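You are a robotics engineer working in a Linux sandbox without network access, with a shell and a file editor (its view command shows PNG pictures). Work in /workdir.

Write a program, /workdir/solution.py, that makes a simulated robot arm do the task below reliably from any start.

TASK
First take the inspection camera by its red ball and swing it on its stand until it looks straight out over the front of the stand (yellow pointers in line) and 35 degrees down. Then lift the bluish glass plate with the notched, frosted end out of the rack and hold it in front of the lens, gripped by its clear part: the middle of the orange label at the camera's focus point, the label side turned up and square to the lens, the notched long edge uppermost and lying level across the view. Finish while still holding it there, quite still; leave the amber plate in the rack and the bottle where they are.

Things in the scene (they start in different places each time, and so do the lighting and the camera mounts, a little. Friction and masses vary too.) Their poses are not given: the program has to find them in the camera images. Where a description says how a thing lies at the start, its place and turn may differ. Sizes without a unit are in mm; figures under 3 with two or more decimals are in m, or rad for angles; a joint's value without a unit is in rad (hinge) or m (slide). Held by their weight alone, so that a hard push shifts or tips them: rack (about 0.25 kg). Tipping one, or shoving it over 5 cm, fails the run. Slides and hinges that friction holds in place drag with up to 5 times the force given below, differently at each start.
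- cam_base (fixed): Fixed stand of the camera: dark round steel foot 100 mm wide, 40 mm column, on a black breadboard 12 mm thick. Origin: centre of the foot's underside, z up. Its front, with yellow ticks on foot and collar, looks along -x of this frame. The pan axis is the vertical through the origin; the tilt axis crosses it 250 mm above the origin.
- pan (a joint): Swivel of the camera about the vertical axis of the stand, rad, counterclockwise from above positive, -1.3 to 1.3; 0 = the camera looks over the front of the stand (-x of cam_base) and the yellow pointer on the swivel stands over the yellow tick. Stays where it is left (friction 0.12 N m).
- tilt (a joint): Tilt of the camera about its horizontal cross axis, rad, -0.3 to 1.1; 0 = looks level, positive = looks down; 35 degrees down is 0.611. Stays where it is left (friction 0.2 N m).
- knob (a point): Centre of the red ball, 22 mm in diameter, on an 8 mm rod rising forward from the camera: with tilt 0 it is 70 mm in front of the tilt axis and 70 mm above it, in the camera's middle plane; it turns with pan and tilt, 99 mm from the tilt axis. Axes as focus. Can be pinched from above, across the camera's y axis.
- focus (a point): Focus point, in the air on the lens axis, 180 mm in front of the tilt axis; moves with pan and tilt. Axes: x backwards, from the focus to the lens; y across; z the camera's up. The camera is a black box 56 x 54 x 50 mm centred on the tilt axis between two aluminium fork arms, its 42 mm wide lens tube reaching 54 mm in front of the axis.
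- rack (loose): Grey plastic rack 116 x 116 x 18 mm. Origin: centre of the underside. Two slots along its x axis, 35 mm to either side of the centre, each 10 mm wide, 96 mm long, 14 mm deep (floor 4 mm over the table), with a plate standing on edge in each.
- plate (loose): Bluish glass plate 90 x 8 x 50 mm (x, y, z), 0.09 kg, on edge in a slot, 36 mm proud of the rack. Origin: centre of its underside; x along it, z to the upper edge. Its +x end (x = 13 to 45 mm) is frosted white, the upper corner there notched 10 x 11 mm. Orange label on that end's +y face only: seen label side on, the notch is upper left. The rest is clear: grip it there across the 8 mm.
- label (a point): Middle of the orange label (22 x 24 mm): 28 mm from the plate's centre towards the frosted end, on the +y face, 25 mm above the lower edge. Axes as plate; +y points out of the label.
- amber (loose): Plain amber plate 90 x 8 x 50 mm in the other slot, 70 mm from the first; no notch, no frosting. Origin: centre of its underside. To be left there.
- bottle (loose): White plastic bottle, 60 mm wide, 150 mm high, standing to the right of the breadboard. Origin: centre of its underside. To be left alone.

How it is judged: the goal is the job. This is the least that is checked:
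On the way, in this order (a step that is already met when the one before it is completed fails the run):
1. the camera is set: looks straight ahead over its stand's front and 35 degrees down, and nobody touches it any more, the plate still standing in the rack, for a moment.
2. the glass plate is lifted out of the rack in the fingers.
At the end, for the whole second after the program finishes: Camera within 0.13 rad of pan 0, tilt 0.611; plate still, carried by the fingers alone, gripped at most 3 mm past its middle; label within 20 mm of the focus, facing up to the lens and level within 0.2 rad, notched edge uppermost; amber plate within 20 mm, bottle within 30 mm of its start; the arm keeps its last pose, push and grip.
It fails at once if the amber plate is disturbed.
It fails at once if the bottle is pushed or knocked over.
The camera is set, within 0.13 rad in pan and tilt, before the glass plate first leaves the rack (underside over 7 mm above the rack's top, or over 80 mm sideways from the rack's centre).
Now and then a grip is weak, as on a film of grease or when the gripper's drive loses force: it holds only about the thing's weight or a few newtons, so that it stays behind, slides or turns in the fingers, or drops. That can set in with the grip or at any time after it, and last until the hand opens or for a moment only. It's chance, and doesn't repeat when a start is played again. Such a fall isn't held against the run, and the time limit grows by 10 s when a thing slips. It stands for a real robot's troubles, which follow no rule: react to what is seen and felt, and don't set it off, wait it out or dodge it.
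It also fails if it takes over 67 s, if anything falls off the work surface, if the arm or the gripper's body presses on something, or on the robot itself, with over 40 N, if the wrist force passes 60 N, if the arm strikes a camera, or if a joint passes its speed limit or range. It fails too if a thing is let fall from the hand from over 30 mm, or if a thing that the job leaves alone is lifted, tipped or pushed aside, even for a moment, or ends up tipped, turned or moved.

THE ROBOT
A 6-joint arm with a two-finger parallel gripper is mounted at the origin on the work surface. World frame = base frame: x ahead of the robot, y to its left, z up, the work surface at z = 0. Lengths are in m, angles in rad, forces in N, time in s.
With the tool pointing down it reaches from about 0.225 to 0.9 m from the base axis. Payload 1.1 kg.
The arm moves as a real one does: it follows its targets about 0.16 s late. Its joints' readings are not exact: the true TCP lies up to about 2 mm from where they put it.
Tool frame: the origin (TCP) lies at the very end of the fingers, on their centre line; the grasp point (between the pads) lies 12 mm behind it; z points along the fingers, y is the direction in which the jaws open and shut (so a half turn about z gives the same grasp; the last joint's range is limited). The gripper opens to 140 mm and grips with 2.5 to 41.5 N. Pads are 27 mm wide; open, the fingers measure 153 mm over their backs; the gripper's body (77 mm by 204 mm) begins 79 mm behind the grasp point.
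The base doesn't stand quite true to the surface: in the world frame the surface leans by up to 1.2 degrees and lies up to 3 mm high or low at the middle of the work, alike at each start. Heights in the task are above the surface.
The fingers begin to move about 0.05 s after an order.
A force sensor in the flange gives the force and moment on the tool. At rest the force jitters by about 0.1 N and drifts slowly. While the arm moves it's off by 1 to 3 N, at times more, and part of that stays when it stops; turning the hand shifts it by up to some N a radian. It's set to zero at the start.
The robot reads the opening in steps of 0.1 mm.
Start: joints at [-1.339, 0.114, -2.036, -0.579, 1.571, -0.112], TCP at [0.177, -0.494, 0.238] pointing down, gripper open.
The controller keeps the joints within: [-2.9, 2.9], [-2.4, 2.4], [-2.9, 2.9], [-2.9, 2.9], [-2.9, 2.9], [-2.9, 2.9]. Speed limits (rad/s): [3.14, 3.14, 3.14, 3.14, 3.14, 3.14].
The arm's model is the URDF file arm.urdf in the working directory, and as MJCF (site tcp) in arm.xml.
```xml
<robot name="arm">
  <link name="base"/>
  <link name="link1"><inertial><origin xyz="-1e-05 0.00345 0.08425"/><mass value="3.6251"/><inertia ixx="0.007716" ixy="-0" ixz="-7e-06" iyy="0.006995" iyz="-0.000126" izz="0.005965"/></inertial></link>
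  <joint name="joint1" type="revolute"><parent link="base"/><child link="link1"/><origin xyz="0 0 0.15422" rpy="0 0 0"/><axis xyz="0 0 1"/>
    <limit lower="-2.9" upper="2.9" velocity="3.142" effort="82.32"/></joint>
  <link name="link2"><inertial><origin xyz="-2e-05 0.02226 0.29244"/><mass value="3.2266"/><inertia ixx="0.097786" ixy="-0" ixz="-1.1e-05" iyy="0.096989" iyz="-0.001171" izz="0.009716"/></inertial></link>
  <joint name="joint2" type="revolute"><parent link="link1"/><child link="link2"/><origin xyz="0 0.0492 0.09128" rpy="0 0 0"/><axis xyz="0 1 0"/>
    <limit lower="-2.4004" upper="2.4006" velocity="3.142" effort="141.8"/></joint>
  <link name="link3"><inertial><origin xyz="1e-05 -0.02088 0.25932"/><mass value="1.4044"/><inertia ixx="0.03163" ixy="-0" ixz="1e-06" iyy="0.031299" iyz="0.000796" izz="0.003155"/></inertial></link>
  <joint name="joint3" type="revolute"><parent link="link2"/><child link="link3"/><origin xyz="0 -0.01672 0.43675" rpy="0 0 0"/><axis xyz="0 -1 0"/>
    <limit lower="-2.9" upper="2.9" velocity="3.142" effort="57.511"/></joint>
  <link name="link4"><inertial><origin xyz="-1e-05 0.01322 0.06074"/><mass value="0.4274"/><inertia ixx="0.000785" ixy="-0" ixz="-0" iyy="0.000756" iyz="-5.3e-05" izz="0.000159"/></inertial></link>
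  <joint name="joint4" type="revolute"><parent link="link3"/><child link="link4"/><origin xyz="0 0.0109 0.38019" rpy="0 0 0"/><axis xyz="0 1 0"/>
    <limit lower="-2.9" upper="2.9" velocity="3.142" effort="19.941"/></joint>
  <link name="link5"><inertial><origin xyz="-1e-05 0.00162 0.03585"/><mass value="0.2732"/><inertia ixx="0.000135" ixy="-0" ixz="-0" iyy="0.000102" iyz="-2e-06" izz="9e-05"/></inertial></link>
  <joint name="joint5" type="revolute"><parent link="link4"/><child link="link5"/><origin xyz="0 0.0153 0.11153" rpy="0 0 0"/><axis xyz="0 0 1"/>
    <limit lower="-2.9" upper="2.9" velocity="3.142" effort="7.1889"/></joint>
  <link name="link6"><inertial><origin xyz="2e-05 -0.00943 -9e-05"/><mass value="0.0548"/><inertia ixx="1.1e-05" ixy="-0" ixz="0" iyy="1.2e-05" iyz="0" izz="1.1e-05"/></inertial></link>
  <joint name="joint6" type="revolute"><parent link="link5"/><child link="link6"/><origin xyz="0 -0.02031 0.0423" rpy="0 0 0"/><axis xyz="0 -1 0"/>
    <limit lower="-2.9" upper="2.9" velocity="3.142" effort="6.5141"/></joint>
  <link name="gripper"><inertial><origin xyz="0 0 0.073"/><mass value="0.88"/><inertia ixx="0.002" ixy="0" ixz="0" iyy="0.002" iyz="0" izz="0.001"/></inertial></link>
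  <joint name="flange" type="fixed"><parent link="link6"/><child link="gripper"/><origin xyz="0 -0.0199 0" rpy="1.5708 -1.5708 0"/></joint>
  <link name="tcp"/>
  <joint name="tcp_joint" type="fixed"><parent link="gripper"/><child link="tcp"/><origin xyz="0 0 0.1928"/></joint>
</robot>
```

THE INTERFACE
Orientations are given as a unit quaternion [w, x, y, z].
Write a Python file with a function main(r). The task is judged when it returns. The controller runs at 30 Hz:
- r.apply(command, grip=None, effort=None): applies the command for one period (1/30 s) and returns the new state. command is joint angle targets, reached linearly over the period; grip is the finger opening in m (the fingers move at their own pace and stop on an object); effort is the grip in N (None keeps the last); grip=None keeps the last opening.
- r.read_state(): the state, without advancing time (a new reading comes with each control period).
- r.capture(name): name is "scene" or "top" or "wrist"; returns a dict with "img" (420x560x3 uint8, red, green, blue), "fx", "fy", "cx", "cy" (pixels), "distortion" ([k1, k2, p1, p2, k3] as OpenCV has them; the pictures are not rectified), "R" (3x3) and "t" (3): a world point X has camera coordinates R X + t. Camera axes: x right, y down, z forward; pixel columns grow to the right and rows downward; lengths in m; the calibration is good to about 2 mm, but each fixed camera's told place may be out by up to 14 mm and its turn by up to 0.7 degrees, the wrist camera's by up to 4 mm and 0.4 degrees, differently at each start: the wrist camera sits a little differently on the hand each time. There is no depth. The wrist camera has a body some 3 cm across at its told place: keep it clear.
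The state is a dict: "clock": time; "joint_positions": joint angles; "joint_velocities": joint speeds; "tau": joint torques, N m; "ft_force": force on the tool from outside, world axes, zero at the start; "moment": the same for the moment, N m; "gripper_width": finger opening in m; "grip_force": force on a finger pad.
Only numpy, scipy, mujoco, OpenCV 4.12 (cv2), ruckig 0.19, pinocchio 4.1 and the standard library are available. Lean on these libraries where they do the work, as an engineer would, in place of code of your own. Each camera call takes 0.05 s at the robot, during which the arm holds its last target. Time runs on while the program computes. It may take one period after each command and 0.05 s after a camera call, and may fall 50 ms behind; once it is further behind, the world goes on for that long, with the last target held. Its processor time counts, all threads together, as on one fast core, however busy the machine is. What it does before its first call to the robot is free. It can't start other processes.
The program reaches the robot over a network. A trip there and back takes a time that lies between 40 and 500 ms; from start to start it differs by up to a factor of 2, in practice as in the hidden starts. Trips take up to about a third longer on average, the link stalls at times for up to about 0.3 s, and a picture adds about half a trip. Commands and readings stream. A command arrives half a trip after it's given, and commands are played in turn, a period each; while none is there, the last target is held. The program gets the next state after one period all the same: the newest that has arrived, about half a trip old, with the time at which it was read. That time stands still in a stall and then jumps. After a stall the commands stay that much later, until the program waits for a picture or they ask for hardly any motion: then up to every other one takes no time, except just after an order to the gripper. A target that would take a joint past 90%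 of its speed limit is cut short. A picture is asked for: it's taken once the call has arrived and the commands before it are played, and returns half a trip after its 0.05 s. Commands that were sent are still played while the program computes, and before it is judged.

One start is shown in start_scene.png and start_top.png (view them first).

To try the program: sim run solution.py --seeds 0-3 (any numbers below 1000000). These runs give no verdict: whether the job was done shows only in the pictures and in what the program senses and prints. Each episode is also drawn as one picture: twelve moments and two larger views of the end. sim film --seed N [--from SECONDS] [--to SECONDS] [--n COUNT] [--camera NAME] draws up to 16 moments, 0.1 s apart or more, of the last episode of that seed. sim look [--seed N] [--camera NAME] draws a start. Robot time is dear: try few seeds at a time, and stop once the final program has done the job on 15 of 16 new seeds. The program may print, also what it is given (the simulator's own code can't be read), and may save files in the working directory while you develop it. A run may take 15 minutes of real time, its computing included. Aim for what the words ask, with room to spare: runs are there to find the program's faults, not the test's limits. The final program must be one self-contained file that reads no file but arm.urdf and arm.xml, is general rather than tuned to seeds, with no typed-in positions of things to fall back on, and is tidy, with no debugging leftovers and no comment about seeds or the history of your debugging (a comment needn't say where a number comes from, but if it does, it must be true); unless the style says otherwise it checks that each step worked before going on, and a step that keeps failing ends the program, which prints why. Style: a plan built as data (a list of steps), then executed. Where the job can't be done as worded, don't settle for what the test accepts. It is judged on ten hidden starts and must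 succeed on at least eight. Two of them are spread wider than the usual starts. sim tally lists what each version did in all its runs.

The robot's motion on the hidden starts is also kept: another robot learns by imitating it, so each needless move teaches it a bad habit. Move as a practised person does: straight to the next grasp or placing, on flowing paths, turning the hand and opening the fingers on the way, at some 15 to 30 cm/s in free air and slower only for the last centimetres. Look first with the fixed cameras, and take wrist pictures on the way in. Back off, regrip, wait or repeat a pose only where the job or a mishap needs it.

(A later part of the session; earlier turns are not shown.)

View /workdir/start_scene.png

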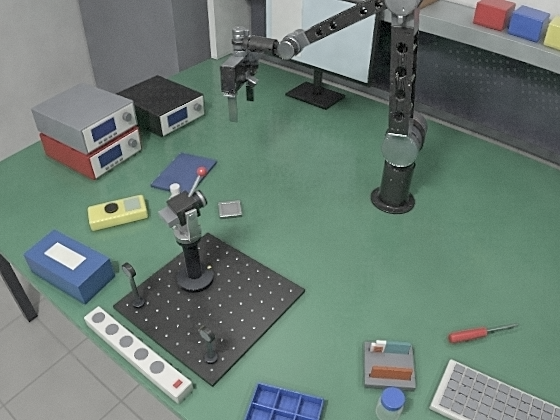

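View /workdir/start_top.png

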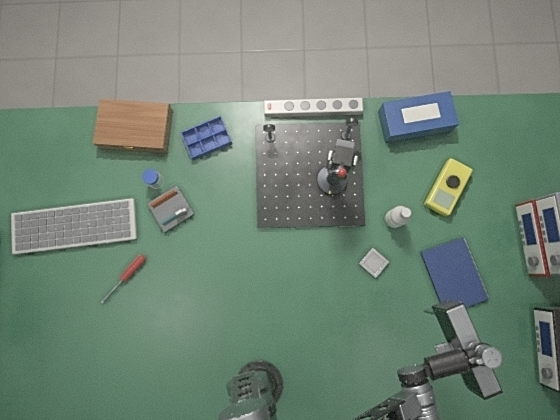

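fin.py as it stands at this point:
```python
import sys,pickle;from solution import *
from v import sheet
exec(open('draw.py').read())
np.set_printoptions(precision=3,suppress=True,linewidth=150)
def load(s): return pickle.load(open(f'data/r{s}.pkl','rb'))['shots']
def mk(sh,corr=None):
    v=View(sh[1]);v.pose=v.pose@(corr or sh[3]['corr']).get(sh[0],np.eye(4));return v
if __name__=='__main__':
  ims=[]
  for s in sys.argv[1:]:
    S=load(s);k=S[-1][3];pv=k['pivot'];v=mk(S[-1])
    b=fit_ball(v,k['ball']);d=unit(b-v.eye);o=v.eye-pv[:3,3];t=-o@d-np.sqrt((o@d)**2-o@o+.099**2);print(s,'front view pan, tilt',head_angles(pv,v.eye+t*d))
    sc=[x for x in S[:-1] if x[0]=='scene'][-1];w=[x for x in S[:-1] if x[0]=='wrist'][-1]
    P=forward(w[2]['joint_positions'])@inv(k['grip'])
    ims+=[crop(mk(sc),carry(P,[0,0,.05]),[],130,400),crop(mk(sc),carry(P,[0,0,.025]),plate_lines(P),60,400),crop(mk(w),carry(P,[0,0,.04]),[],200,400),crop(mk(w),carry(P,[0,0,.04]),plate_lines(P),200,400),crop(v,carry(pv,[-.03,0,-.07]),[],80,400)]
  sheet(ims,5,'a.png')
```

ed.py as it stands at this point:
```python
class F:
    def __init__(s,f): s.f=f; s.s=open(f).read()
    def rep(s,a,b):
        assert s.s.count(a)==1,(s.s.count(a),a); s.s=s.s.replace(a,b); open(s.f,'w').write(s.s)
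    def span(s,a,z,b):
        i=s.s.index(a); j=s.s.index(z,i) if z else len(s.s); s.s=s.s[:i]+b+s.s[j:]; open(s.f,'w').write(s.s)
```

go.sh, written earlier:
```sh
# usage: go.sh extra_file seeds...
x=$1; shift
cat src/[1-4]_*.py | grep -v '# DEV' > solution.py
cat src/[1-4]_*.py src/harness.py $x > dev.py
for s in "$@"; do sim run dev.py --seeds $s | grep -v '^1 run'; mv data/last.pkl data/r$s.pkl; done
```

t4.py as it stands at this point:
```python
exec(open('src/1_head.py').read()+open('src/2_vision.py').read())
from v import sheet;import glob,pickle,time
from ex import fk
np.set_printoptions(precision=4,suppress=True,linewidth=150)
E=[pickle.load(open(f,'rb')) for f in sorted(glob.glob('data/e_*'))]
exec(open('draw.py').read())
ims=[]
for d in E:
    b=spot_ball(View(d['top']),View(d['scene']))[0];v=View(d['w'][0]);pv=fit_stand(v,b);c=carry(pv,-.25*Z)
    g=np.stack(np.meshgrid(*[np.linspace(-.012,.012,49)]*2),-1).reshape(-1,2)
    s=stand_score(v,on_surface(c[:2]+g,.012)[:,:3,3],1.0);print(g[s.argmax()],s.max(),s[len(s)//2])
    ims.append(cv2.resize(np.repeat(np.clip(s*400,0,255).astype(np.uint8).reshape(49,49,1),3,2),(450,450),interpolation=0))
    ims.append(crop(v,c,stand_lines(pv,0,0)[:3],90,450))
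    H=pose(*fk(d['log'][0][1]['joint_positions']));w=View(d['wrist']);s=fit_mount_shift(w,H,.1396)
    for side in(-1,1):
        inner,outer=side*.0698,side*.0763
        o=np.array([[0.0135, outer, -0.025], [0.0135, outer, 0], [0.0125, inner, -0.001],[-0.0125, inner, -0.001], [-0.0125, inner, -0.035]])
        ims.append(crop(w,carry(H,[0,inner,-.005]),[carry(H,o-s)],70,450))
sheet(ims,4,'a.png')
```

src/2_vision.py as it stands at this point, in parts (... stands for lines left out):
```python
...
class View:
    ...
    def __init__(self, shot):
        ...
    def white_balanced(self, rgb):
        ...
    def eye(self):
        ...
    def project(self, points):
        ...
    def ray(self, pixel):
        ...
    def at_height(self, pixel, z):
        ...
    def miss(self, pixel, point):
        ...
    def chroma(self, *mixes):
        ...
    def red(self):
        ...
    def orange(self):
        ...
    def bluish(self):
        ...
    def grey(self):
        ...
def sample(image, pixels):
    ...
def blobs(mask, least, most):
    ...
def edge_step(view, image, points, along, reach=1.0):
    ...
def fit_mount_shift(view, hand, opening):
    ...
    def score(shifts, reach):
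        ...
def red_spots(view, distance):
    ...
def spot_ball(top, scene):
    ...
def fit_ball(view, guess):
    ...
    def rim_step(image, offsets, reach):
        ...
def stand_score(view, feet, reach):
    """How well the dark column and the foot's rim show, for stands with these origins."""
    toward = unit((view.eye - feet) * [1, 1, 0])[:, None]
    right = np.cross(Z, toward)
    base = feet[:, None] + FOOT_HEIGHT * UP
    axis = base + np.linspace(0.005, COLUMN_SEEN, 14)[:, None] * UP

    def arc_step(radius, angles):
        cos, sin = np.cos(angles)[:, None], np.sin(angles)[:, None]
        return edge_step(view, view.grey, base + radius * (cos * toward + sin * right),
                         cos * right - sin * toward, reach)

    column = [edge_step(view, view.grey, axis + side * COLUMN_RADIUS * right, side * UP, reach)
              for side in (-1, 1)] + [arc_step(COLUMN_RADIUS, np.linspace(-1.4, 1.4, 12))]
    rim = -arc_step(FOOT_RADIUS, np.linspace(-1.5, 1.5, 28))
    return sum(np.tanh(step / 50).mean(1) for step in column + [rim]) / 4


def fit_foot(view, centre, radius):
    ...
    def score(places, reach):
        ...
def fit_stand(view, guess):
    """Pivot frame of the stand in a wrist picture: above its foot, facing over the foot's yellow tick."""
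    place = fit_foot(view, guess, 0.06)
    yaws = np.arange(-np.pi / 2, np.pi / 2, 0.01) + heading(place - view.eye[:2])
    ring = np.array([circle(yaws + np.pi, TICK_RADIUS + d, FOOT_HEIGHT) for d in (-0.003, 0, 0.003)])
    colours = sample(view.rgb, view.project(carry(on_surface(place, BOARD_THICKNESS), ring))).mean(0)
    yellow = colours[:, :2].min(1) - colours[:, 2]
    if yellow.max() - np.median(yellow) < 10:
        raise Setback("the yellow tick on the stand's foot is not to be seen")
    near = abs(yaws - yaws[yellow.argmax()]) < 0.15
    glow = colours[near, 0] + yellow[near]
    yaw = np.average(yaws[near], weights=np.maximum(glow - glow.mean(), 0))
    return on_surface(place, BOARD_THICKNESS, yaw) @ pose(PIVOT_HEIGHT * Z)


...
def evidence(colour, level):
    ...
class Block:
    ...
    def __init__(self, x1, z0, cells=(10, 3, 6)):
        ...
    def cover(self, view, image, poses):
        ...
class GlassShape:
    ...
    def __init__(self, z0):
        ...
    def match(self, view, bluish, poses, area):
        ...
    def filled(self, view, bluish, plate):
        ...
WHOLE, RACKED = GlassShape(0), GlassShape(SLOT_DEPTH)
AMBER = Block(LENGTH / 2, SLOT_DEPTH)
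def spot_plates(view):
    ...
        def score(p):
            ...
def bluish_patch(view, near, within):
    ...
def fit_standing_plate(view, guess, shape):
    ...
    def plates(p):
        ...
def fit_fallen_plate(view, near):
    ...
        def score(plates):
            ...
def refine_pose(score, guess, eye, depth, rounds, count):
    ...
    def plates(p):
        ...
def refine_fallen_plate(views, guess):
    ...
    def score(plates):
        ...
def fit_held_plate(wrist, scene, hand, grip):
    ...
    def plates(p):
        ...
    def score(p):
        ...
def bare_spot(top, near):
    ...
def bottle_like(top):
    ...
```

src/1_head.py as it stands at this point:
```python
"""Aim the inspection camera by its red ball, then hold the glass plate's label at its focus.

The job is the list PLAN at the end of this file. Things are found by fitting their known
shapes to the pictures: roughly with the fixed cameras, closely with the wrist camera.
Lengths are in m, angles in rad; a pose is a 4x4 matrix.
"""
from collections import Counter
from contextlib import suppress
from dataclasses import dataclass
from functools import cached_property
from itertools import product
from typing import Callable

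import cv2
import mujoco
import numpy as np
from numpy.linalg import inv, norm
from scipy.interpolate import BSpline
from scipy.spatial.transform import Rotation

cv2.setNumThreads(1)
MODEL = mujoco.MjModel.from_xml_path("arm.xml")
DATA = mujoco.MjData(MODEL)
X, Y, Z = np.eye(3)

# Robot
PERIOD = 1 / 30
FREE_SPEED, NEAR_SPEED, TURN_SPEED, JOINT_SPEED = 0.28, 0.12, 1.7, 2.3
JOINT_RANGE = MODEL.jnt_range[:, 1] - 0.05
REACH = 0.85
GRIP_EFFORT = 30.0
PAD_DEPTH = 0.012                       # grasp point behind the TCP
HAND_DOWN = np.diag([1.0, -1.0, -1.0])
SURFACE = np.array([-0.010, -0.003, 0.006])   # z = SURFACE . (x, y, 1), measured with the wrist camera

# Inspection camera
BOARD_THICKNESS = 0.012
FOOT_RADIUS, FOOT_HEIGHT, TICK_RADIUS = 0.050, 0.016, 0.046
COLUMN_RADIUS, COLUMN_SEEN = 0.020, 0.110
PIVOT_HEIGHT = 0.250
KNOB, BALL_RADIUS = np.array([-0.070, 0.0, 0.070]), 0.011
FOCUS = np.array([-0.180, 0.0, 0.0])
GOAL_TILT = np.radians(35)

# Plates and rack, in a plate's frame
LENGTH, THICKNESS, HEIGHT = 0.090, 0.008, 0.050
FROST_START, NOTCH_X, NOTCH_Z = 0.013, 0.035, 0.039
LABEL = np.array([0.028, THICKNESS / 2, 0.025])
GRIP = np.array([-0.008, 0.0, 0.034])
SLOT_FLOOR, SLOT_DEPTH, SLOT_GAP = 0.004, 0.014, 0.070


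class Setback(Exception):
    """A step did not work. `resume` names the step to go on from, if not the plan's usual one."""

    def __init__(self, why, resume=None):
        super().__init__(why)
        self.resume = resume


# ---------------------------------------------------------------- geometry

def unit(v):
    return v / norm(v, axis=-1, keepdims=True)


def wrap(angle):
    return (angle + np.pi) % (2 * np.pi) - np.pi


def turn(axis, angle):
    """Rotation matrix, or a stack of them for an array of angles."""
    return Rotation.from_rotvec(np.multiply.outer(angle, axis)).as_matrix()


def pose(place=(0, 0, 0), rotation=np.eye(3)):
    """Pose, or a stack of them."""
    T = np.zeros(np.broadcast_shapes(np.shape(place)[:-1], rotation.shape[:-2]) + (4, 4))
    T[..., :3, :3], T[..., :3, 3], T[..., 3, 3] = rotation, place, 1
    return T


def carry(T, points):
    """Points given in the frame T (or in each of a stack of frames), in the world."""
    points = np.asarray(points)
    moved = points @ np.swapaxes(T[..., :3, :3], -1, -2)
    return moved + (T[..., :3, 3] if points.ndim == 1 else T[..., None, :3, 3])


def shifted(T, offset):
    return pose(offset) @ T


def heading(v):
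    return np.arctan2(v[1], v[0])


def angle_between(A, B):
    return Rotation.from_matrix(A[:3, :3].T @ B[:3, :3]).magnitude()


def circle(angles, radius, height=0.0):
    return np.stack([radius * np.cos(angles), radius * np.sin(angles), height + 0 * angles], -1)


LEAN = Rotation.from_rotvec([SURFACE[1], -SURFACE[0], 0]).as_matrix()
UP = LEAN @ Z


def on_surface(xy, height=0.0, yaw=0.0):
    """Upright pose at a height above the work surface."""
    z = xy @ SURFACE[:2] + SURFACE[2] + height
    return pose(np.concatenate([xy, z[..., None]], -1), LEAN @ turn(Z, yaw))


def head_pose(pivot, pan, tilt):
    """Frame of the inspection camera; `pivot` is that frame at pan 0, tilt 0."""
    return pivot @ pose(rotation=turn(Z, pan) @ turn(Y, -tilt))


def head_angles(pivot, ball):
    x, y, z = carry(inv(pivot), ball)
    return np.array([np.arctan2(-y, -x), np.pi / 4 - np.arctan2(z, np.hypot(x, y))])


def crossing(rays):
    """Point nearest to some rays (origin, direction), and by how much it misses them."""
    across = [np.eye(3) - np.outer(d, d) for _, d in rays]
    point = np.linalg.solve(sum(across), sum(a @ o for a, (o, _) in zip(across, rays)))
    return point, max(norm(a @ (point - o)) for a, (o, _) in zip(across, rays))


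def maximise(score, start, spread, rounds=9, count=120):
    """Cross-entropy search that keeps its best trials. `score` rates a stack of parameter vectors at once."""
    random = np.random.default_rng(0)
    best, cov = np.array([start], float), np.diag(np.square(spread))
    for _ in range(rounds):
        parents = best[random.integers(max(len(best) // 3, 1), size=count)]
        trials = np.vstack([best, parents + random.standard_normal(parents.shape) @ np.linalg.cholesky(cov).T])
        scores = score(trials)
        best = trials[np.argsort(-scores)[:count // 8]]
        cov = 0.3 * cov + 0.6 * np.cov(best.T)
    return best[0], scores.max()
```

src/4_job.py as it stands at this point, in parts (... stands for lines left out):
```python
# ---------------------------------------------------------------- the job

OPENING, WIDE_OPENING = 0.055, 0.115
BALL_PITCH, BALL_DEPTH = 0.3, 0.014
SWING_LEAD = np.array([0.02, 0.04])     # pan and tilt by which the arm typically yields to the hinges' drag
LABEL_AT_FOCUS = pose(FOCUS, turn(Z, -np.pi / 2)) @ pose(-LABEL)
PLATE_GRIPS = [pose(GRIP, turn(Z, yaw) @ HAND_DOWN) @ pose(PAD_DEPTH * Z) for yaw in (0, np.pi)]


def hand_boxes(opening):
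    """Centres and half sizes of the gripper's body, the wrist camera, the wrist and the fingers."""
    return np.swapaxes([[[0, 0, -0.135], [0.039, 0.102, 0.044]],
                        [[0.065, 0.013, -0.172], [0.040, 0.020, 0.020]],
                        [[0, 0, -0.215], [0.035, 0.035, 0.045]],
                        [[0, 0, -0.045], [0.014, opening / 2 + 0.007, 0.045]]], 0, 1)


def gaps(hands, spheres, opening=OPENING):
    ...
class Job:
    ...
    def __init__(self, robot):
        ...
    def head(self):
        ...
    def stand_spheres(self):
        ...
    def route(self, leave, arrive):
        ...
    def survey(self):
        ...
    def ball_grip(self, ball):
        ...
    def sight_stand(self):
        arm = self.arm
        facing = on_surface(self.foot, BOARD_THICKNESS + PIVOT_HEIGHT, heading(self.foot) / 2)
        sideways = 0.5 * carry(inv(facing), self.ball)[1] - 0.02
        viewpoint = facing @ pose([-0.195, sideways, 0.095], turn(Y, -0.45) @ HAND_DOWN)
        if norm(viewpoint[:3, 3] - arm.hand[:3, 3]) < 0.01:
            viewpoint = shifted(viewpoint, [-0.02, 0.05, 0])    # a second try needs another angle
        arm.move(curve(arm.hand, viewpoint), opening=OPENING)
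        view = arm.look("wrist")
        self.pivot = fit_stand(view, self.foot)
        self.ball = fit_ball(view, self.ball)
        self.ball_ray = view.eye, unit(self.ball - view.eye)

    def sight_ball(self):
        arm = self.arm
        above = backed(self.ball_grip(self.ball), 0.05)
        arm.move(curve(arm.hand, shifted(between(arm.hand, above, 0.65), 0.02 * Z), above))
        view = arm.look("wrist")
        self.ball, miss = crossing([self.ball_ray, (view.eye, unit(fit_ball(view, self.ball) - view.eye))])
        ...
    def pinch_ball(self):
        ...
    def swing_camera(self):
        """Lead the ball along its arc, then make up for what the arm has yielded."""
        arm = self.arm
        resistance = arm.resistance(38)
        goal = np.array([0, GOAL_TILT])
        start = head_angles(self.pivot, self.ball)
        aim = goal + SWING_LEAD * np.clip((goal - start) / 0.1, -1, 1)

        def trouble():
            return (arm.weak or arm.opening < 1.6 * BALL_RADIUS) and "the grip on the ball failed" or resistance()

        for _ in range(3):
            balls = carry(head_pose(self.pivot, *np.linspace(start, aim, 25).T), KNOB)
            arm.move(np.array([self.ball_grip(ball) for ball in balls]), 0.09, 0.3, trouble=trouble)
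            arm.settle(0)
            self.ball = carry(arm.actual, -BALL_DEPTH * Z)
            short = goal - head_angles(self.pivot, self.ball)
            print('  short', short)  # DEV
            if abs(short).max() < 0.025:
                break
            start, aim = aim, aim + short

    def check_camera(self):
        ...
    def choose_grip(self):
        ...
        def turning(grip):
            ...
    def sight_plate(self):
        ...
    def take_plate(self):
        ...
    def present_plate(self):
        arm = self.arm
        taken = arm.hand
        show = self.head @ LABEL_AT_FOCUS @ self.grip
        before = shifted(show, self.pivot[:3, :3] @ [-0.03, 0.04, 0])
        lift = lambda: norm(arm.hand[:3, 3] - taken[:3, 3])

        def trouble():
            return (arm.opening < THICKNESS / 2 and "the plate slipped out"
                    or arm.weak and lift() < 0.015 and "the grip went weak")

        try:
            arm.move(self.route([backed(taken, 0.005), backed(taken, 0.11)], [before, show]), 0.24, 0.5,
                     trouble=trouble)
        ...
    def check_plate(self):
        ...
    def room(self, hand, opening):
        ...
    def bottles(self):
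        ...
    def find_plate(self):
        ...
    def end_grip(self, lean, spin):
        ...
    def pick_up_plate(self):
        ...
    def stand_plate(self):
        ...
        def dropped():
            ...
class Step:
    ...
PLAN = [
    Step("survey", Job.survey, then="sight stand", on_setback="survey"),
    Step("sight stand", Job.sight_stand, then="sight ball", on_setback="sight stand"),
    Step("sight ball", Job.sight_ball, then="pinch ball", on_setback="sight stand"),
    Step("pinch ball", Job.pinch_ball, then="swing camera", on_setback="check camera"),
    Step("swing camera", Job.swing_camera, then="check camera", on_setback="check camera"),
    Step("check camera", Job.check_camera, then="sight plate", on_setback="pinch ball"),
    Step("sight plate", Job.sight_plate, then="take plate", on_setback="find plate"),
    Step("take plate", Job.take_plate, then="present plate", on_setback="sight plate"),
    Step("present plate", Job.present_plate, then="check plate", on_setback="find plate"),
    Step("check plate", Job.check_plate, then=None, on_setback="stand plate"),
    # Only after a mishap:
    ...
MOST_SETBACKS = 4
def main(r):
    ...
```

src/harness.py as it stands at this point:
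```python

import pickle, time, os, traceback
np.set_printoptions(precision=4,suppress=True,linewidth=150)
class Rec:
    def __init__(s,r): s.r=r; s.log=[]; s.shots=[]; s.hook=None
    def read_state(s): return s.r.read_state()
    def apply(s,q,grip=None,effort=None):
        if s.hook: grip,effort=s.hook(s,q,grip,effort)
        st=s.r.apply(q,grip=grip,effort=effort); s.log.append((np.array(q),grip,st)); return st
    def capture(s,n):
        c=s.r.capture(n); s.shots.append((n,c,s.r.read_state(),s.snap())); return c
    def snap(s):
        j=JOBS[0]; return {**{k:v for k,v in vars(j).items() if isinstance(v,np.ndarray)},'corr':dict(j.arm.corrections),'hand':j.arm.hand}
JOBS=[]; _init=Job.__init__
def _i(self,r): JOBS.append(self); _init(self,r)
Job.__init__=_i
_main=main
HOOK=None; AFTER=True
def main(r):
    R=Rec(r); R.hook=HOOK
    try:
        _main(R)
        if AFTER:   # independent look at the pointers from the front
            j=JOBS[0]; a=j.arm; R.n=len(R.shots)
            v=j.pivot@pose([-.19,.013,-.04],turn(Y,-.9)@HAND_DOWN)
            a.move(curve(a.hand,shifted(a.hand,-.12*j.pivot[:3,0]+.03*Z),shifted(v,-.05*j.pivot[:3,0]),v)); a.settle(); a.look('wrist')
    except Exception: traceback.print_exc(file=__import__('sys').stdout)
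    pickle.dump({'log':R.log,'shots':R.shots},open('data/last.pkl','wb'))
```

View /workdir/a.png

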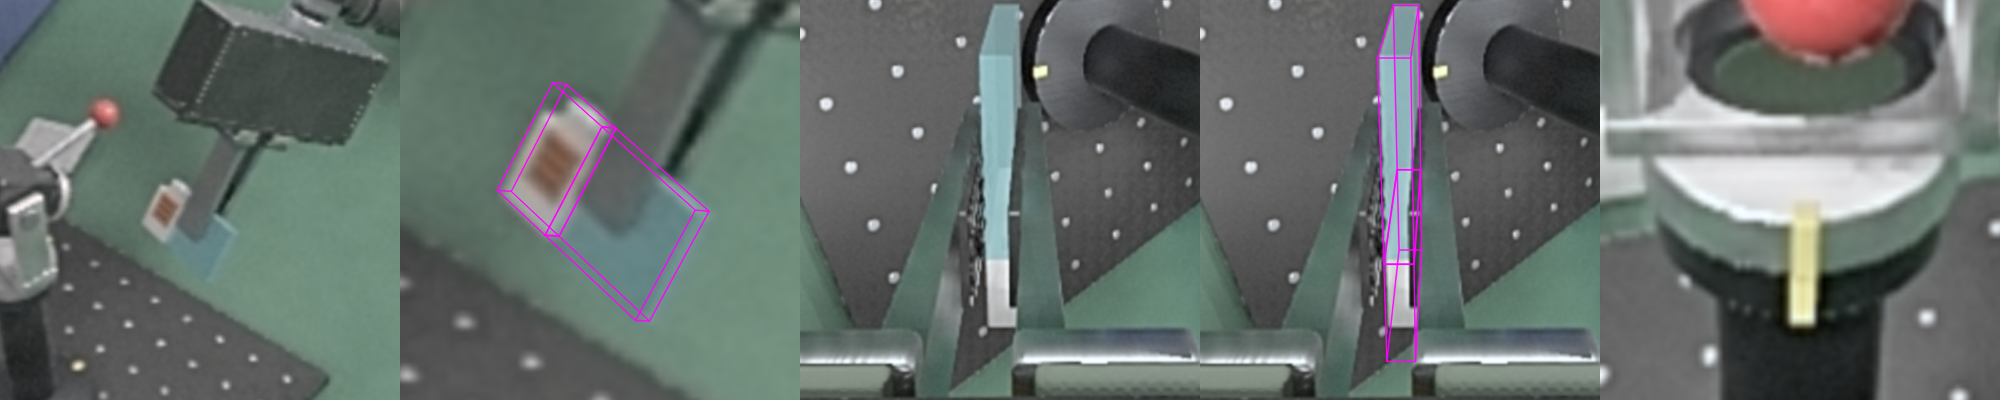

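```bash
cd /workdir; cat > st.py <<'E'
from fin import *
ims=[]
for s in sys.argv[1:]:
    S=load(s);v=mk(S[3]);k=S[-1][3];f=S[3][3]['foot'];p=fit_foot(v,f,.06);true=carry(k['pivot'],-.25*Z)
    sc=lambda p:stand_score(v,on_surface(p[None,:2],.012)[:,:3,3],1)
    print(s,f,p,true,sc(p),sc(true))
    ims.append(crop(v,true+.1*Z,stand_lines(on_surface(p,.262),0,0)[:2],150,450))
sheet(ims,3,'a.png')
E
python st.py 0 5 1 6 8 11
```

View /workdir/a.png

```text
0 [ 0.669 -0.186] [ 0.684 -0.182] [ 0.684 -0.182  0.012] [0.347] [0.345]
5 [ 0.626 -0.231] [ 0.624 -0.221] [ 0.624 -0.221  0.013] [0.264] [0.258]
1 [ 0.674 -0.162] [ 0.66 -0.17] [ 0.661 -0.17   0.011] [0.332] [0.312]
6 [ 0.635 -0.284] [ 0.686 -0.263] [ 0.622 -0.281  0.012] [0.307] [0.301]
8 [ 0.683 -0.169] [ 0.731 -0.151] [ 0.671 -0.164  0.011] [0.248] [0.132]
11 [ 0.591 -0.205] [ 0.596 -0.193] [ 0.597 -0.194  0.012] [0.233] [0.219]
```

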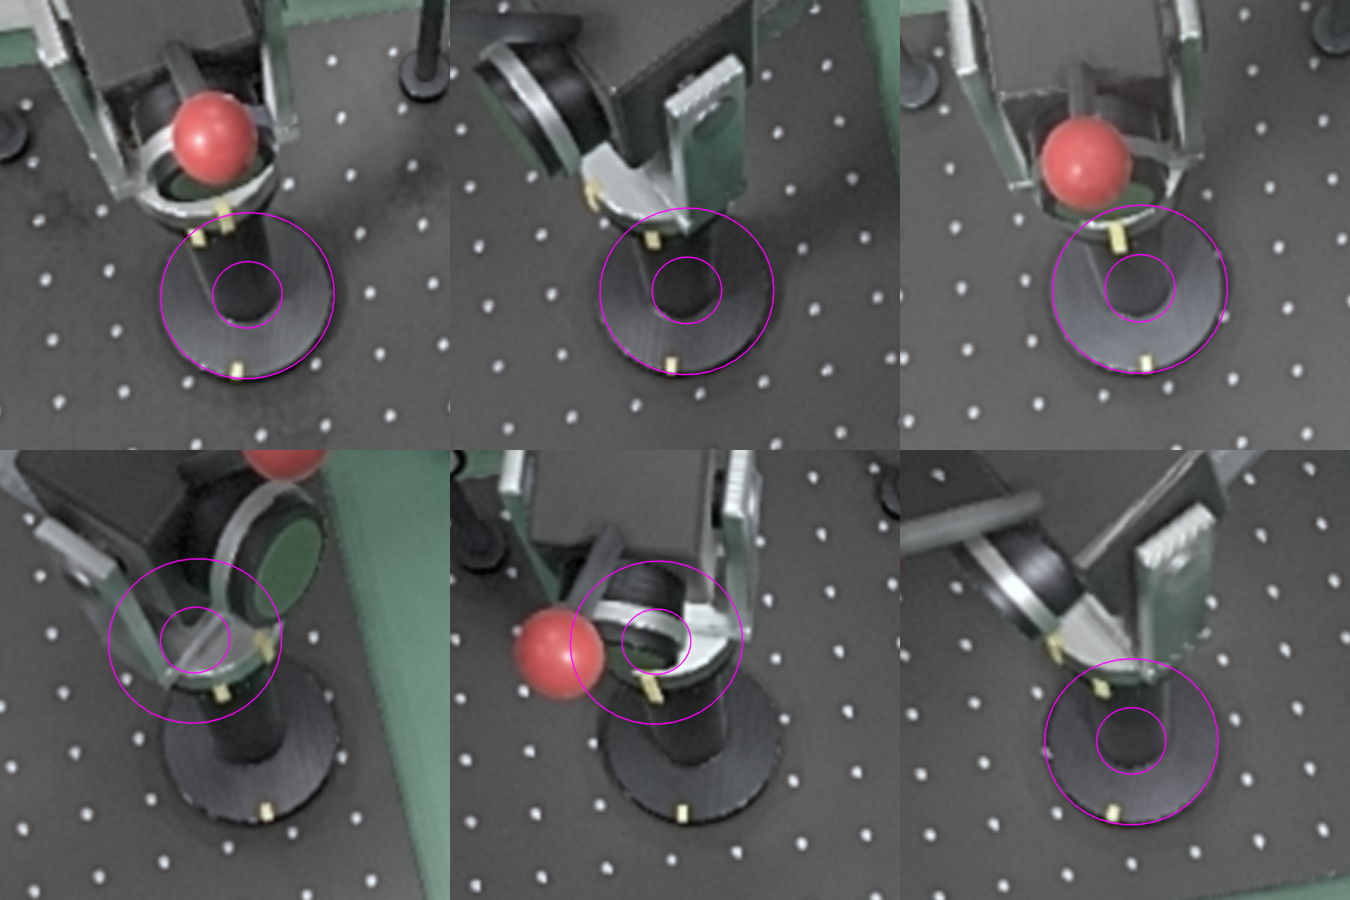

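```bash
cd /workdir; python - <<'E'
from ed import F
f=F('src/2_vision.py')
f.rep('np.tanh(step / 50)','np.tanh(step / 30)')
f.rep('fit_foot(view, guess, 0.06)','fit_foot(view, guess, 0.025)')
f=F('src/1_head.py');f.rep('0.020, 0.110','0.020, 0.090')
f=F('src/4_job.py')
f.rep('pose([-0.195, sideways, 0.095], turn(Y, -0.45) @ HAND_DOWN)','pose([-0.24, sideways, 0.075], turn(Y, -0.58) @ HAND_DOWN)')
f.rep('[1] - 0.02','[1] - 0.03')
f.rep('''        self.pivot = fit_stand(view, self.foot)
        self.ball = fit_ball(view, self.ball)
        self.ball_ray = view.eye, unit(self.ball - view.eye)
''','''        self.ball = fit_ball(view, self.ball)
        self.ball_ray = view.eye, unit(self.ball - view.eye)
        # The scene camera misplaces the foot by about as much as it does the ball.
        scene, pixel = self.scene_ball
        foot = on_surface(self.foot, BOARD_THICKNESS)[:3, 3]
        guess = scene.at_height(scene.project(foot + scene.miss(pixel, self.ball)), foot[2])
        self.pivot = fit_stand(view, guess)
        print('  foot guess err', (self.pivot[:2, 3] - guess[:2] - .25 * UP[:2]), stand_score(view, carry(self.pivot, [-.25 * Z]), 1))  # DEV
''')
f.span('SWING_LEAD =','LABEL_AT','')
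f.rep('''        goal = np.array([0, GOAL_TILT])
''','''        aim = goal = np.array([0, GOAL_TILT])
''')
f.span('        aim = goal + SWING','\n        def trouble','')
f.rep('abs(short).max() < 0.025','abs(short).max() < 0.03')
f.rep('''                        [[0, 0, -0.045], [0.014, opening / 2 + 0.007, 0.045]]], 0, 1)''','''                        [[0, opening / 2 + 0.004, -0.045], [0.014, 0.004, 0.045]],
                        [[0, -opening / 2 - 0.004, -0.045], [0.014, 0.004, 0.045]]], 0, 1)''')
f.rep('[:-1]\n                   for signs','[:-2]\n                   for signs')
f=F('src/harness.py')
f.rep("a.move(curve(a.hand,shifted(a.hand,-.12*j.pivot[:3,0]+.03*Z),shifted(v,-.05*j.pivot[:3,0]),v)); a.settle()","a.move(curve(a.hand,shifted(a.hand,-.07*j.pivot[:3,0]+.03*Z),v)); a.settle(.001)")
f.rep('[-.19,.013,-.04],turn(Y,-.9)','[-.19,.013,-.01],turn(Y,-.8)')
E
bash go.sh /dev/null 2 3 7 8; python fin.py 2 3 7 8
```

View /workdir/a.png

```text
seed 2: ran (20.18 s, 0.17 s of it while the program computed)
  peaks (forces smoothed over 0.04 s; joint_speed as a share of its limit): {'wrist_N': 32.51, 'joint_speed': 0.57}
  printed:
    survey 0.0; sight stand 0.5;   foot guess err [0.0053 0.0003] [0.7442]
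    sight ball 2.7;   miss 0.0006 excess -0.0009 angles [0.5262 0.142 ] yaw -0.36
    pinch ball 3.8; swing camera 4.9;   short [-0.0016  0.0258]
    check camera 6.3;   wrist [0.001  0.6202] scene [0.0113 0.549 ]
    sight plate 6.7;   bow 0.06 gap 0.0163
    take plate 8.6; present plate 10.1;   bow 0 gap 0.0106
    present plate: the grip went weak
    sight plate 11.0; take plate 12.2; present plate 13.6;   bow 0 gap 0.0106
    check plate 16.5;   pads [-0.0064 -0.      0.0362] off 0.0030 askew 0.007
    Done: the label is seen 3 mm from the focus, 0.01 rad from square.
seed 2 drawn, picture: /workdir/pics/film_23_2.png
seed 3: ran (17.59 s, 0.18 s of it while the program computed)
  peaks (forces smoothed over 0.04 s; joint_speed as a share of its limit): {'wrist_N': 17.08, 'joint_speed': 0.56}
  printed:
    survey 0.0; sight stand 0.7;   foot guess err [0.0016 0.0039] [0.8164]
    sight ball 3.0;   miss 0.0005 excess -0.0009 angles [0.4667 0.2626] yaw -0.21
    pinch ball 4.1; swing camera 5.3;   short [-0.0323  0.0301]
      short [ 0.0013 -0.0039]
    check camera 7.3;   wrist [-0.0013  0.6518] scene [0.0049 0.6031]
    sight plate 7.9;   bow 0.1 gap 0.0135
    take plate 9.9; present plate 11.3;   bow 0 gap 0.0106
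    check plate 13.6;   pads [-0.0064 -0.0001  0.037 ] off 0.0035 askew 0.005
    Done: the label is seen 4 mm from the focus, 0.00 rad from square.
seed 3 drawn, picture: /workdir/pics/film_24_3.png
seed 7: ran (18.13 s, 0.18 s of it while the program computed)
  peaks (forces smoothed over 0.04 s; joint_speed as a share of its limit): {'wrist_N': 17.07, 'joint_speed': 0.56}
  printed:
    survey 0.0; sight stand 0.6;   foot guess err [-0.0083 -0.0073] [0.8393]
    sight ball 3.0;   miss 0.0002 excess -0.0017 angles [-0.3772  0.2716] yaw -0.33
    pinch ball 4.3; swing camera 5.3;   short [0.0343 0.0414]
      short [-0.0009  0.0003]
    check camera 7.3;   wrist [-0.0021  0.6272] scene [-0.      0.5998]
    sight plate 7.7;   bow 0.03 gap 0.0132
    take plate 10.1; present plate 11.7;   bow 0 gap 0.0106
    check plate 14.2;   pads [-0.0069 -0.0002  0.0368] off 0.0034 askew 0.010
    Done: the label is seen 3 mm from the focus, 0.01 rad from square.
seed 7 drawn, picture: /workdir/pics/film_25_7.png
seed 8: ran (17.23 s, 0.22 s of it while the program computed)
  peaks (forces smoothed over 0.04 s; joint_speed as a share of its limit): {'wrist_N': 15.12, 'joint_speed': 0.56}
  printed:
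    survey 0.0; sight stand 0.6;   foot guess err [-0.0008  0.0046] [0.438]
    sight ball 3.0;   miss 0.0006 excess -0.0015 angles [-0.0316  0.1981] yaw -0.20
    pinch ball 4.1; swing camera 5.2;   short [0.0238 0.0108]
    check camera 6.2; sight plate 6.7;   bow 0.15 gap 0.0142
    take plate 9.1; present plate 10.6;   bow 0 gap 0.0106
    check plate 13.3;   pads [-0.0071  0.0004  0.0362] off 0.0025 askew 0.002
    Done: the label is seen 2 mm from the focus, 0.00 rad from square.
seed 8 drawn, picture: /workdir/pics/film_26_8.png
2 front view pan, tilt [0.015 0.597]
3 front view pan, tilt [0.003 0.613]
7 front view pan, tilt [0.005 0.598]
8 front view pan, tilt [-0.01   0.608]
```

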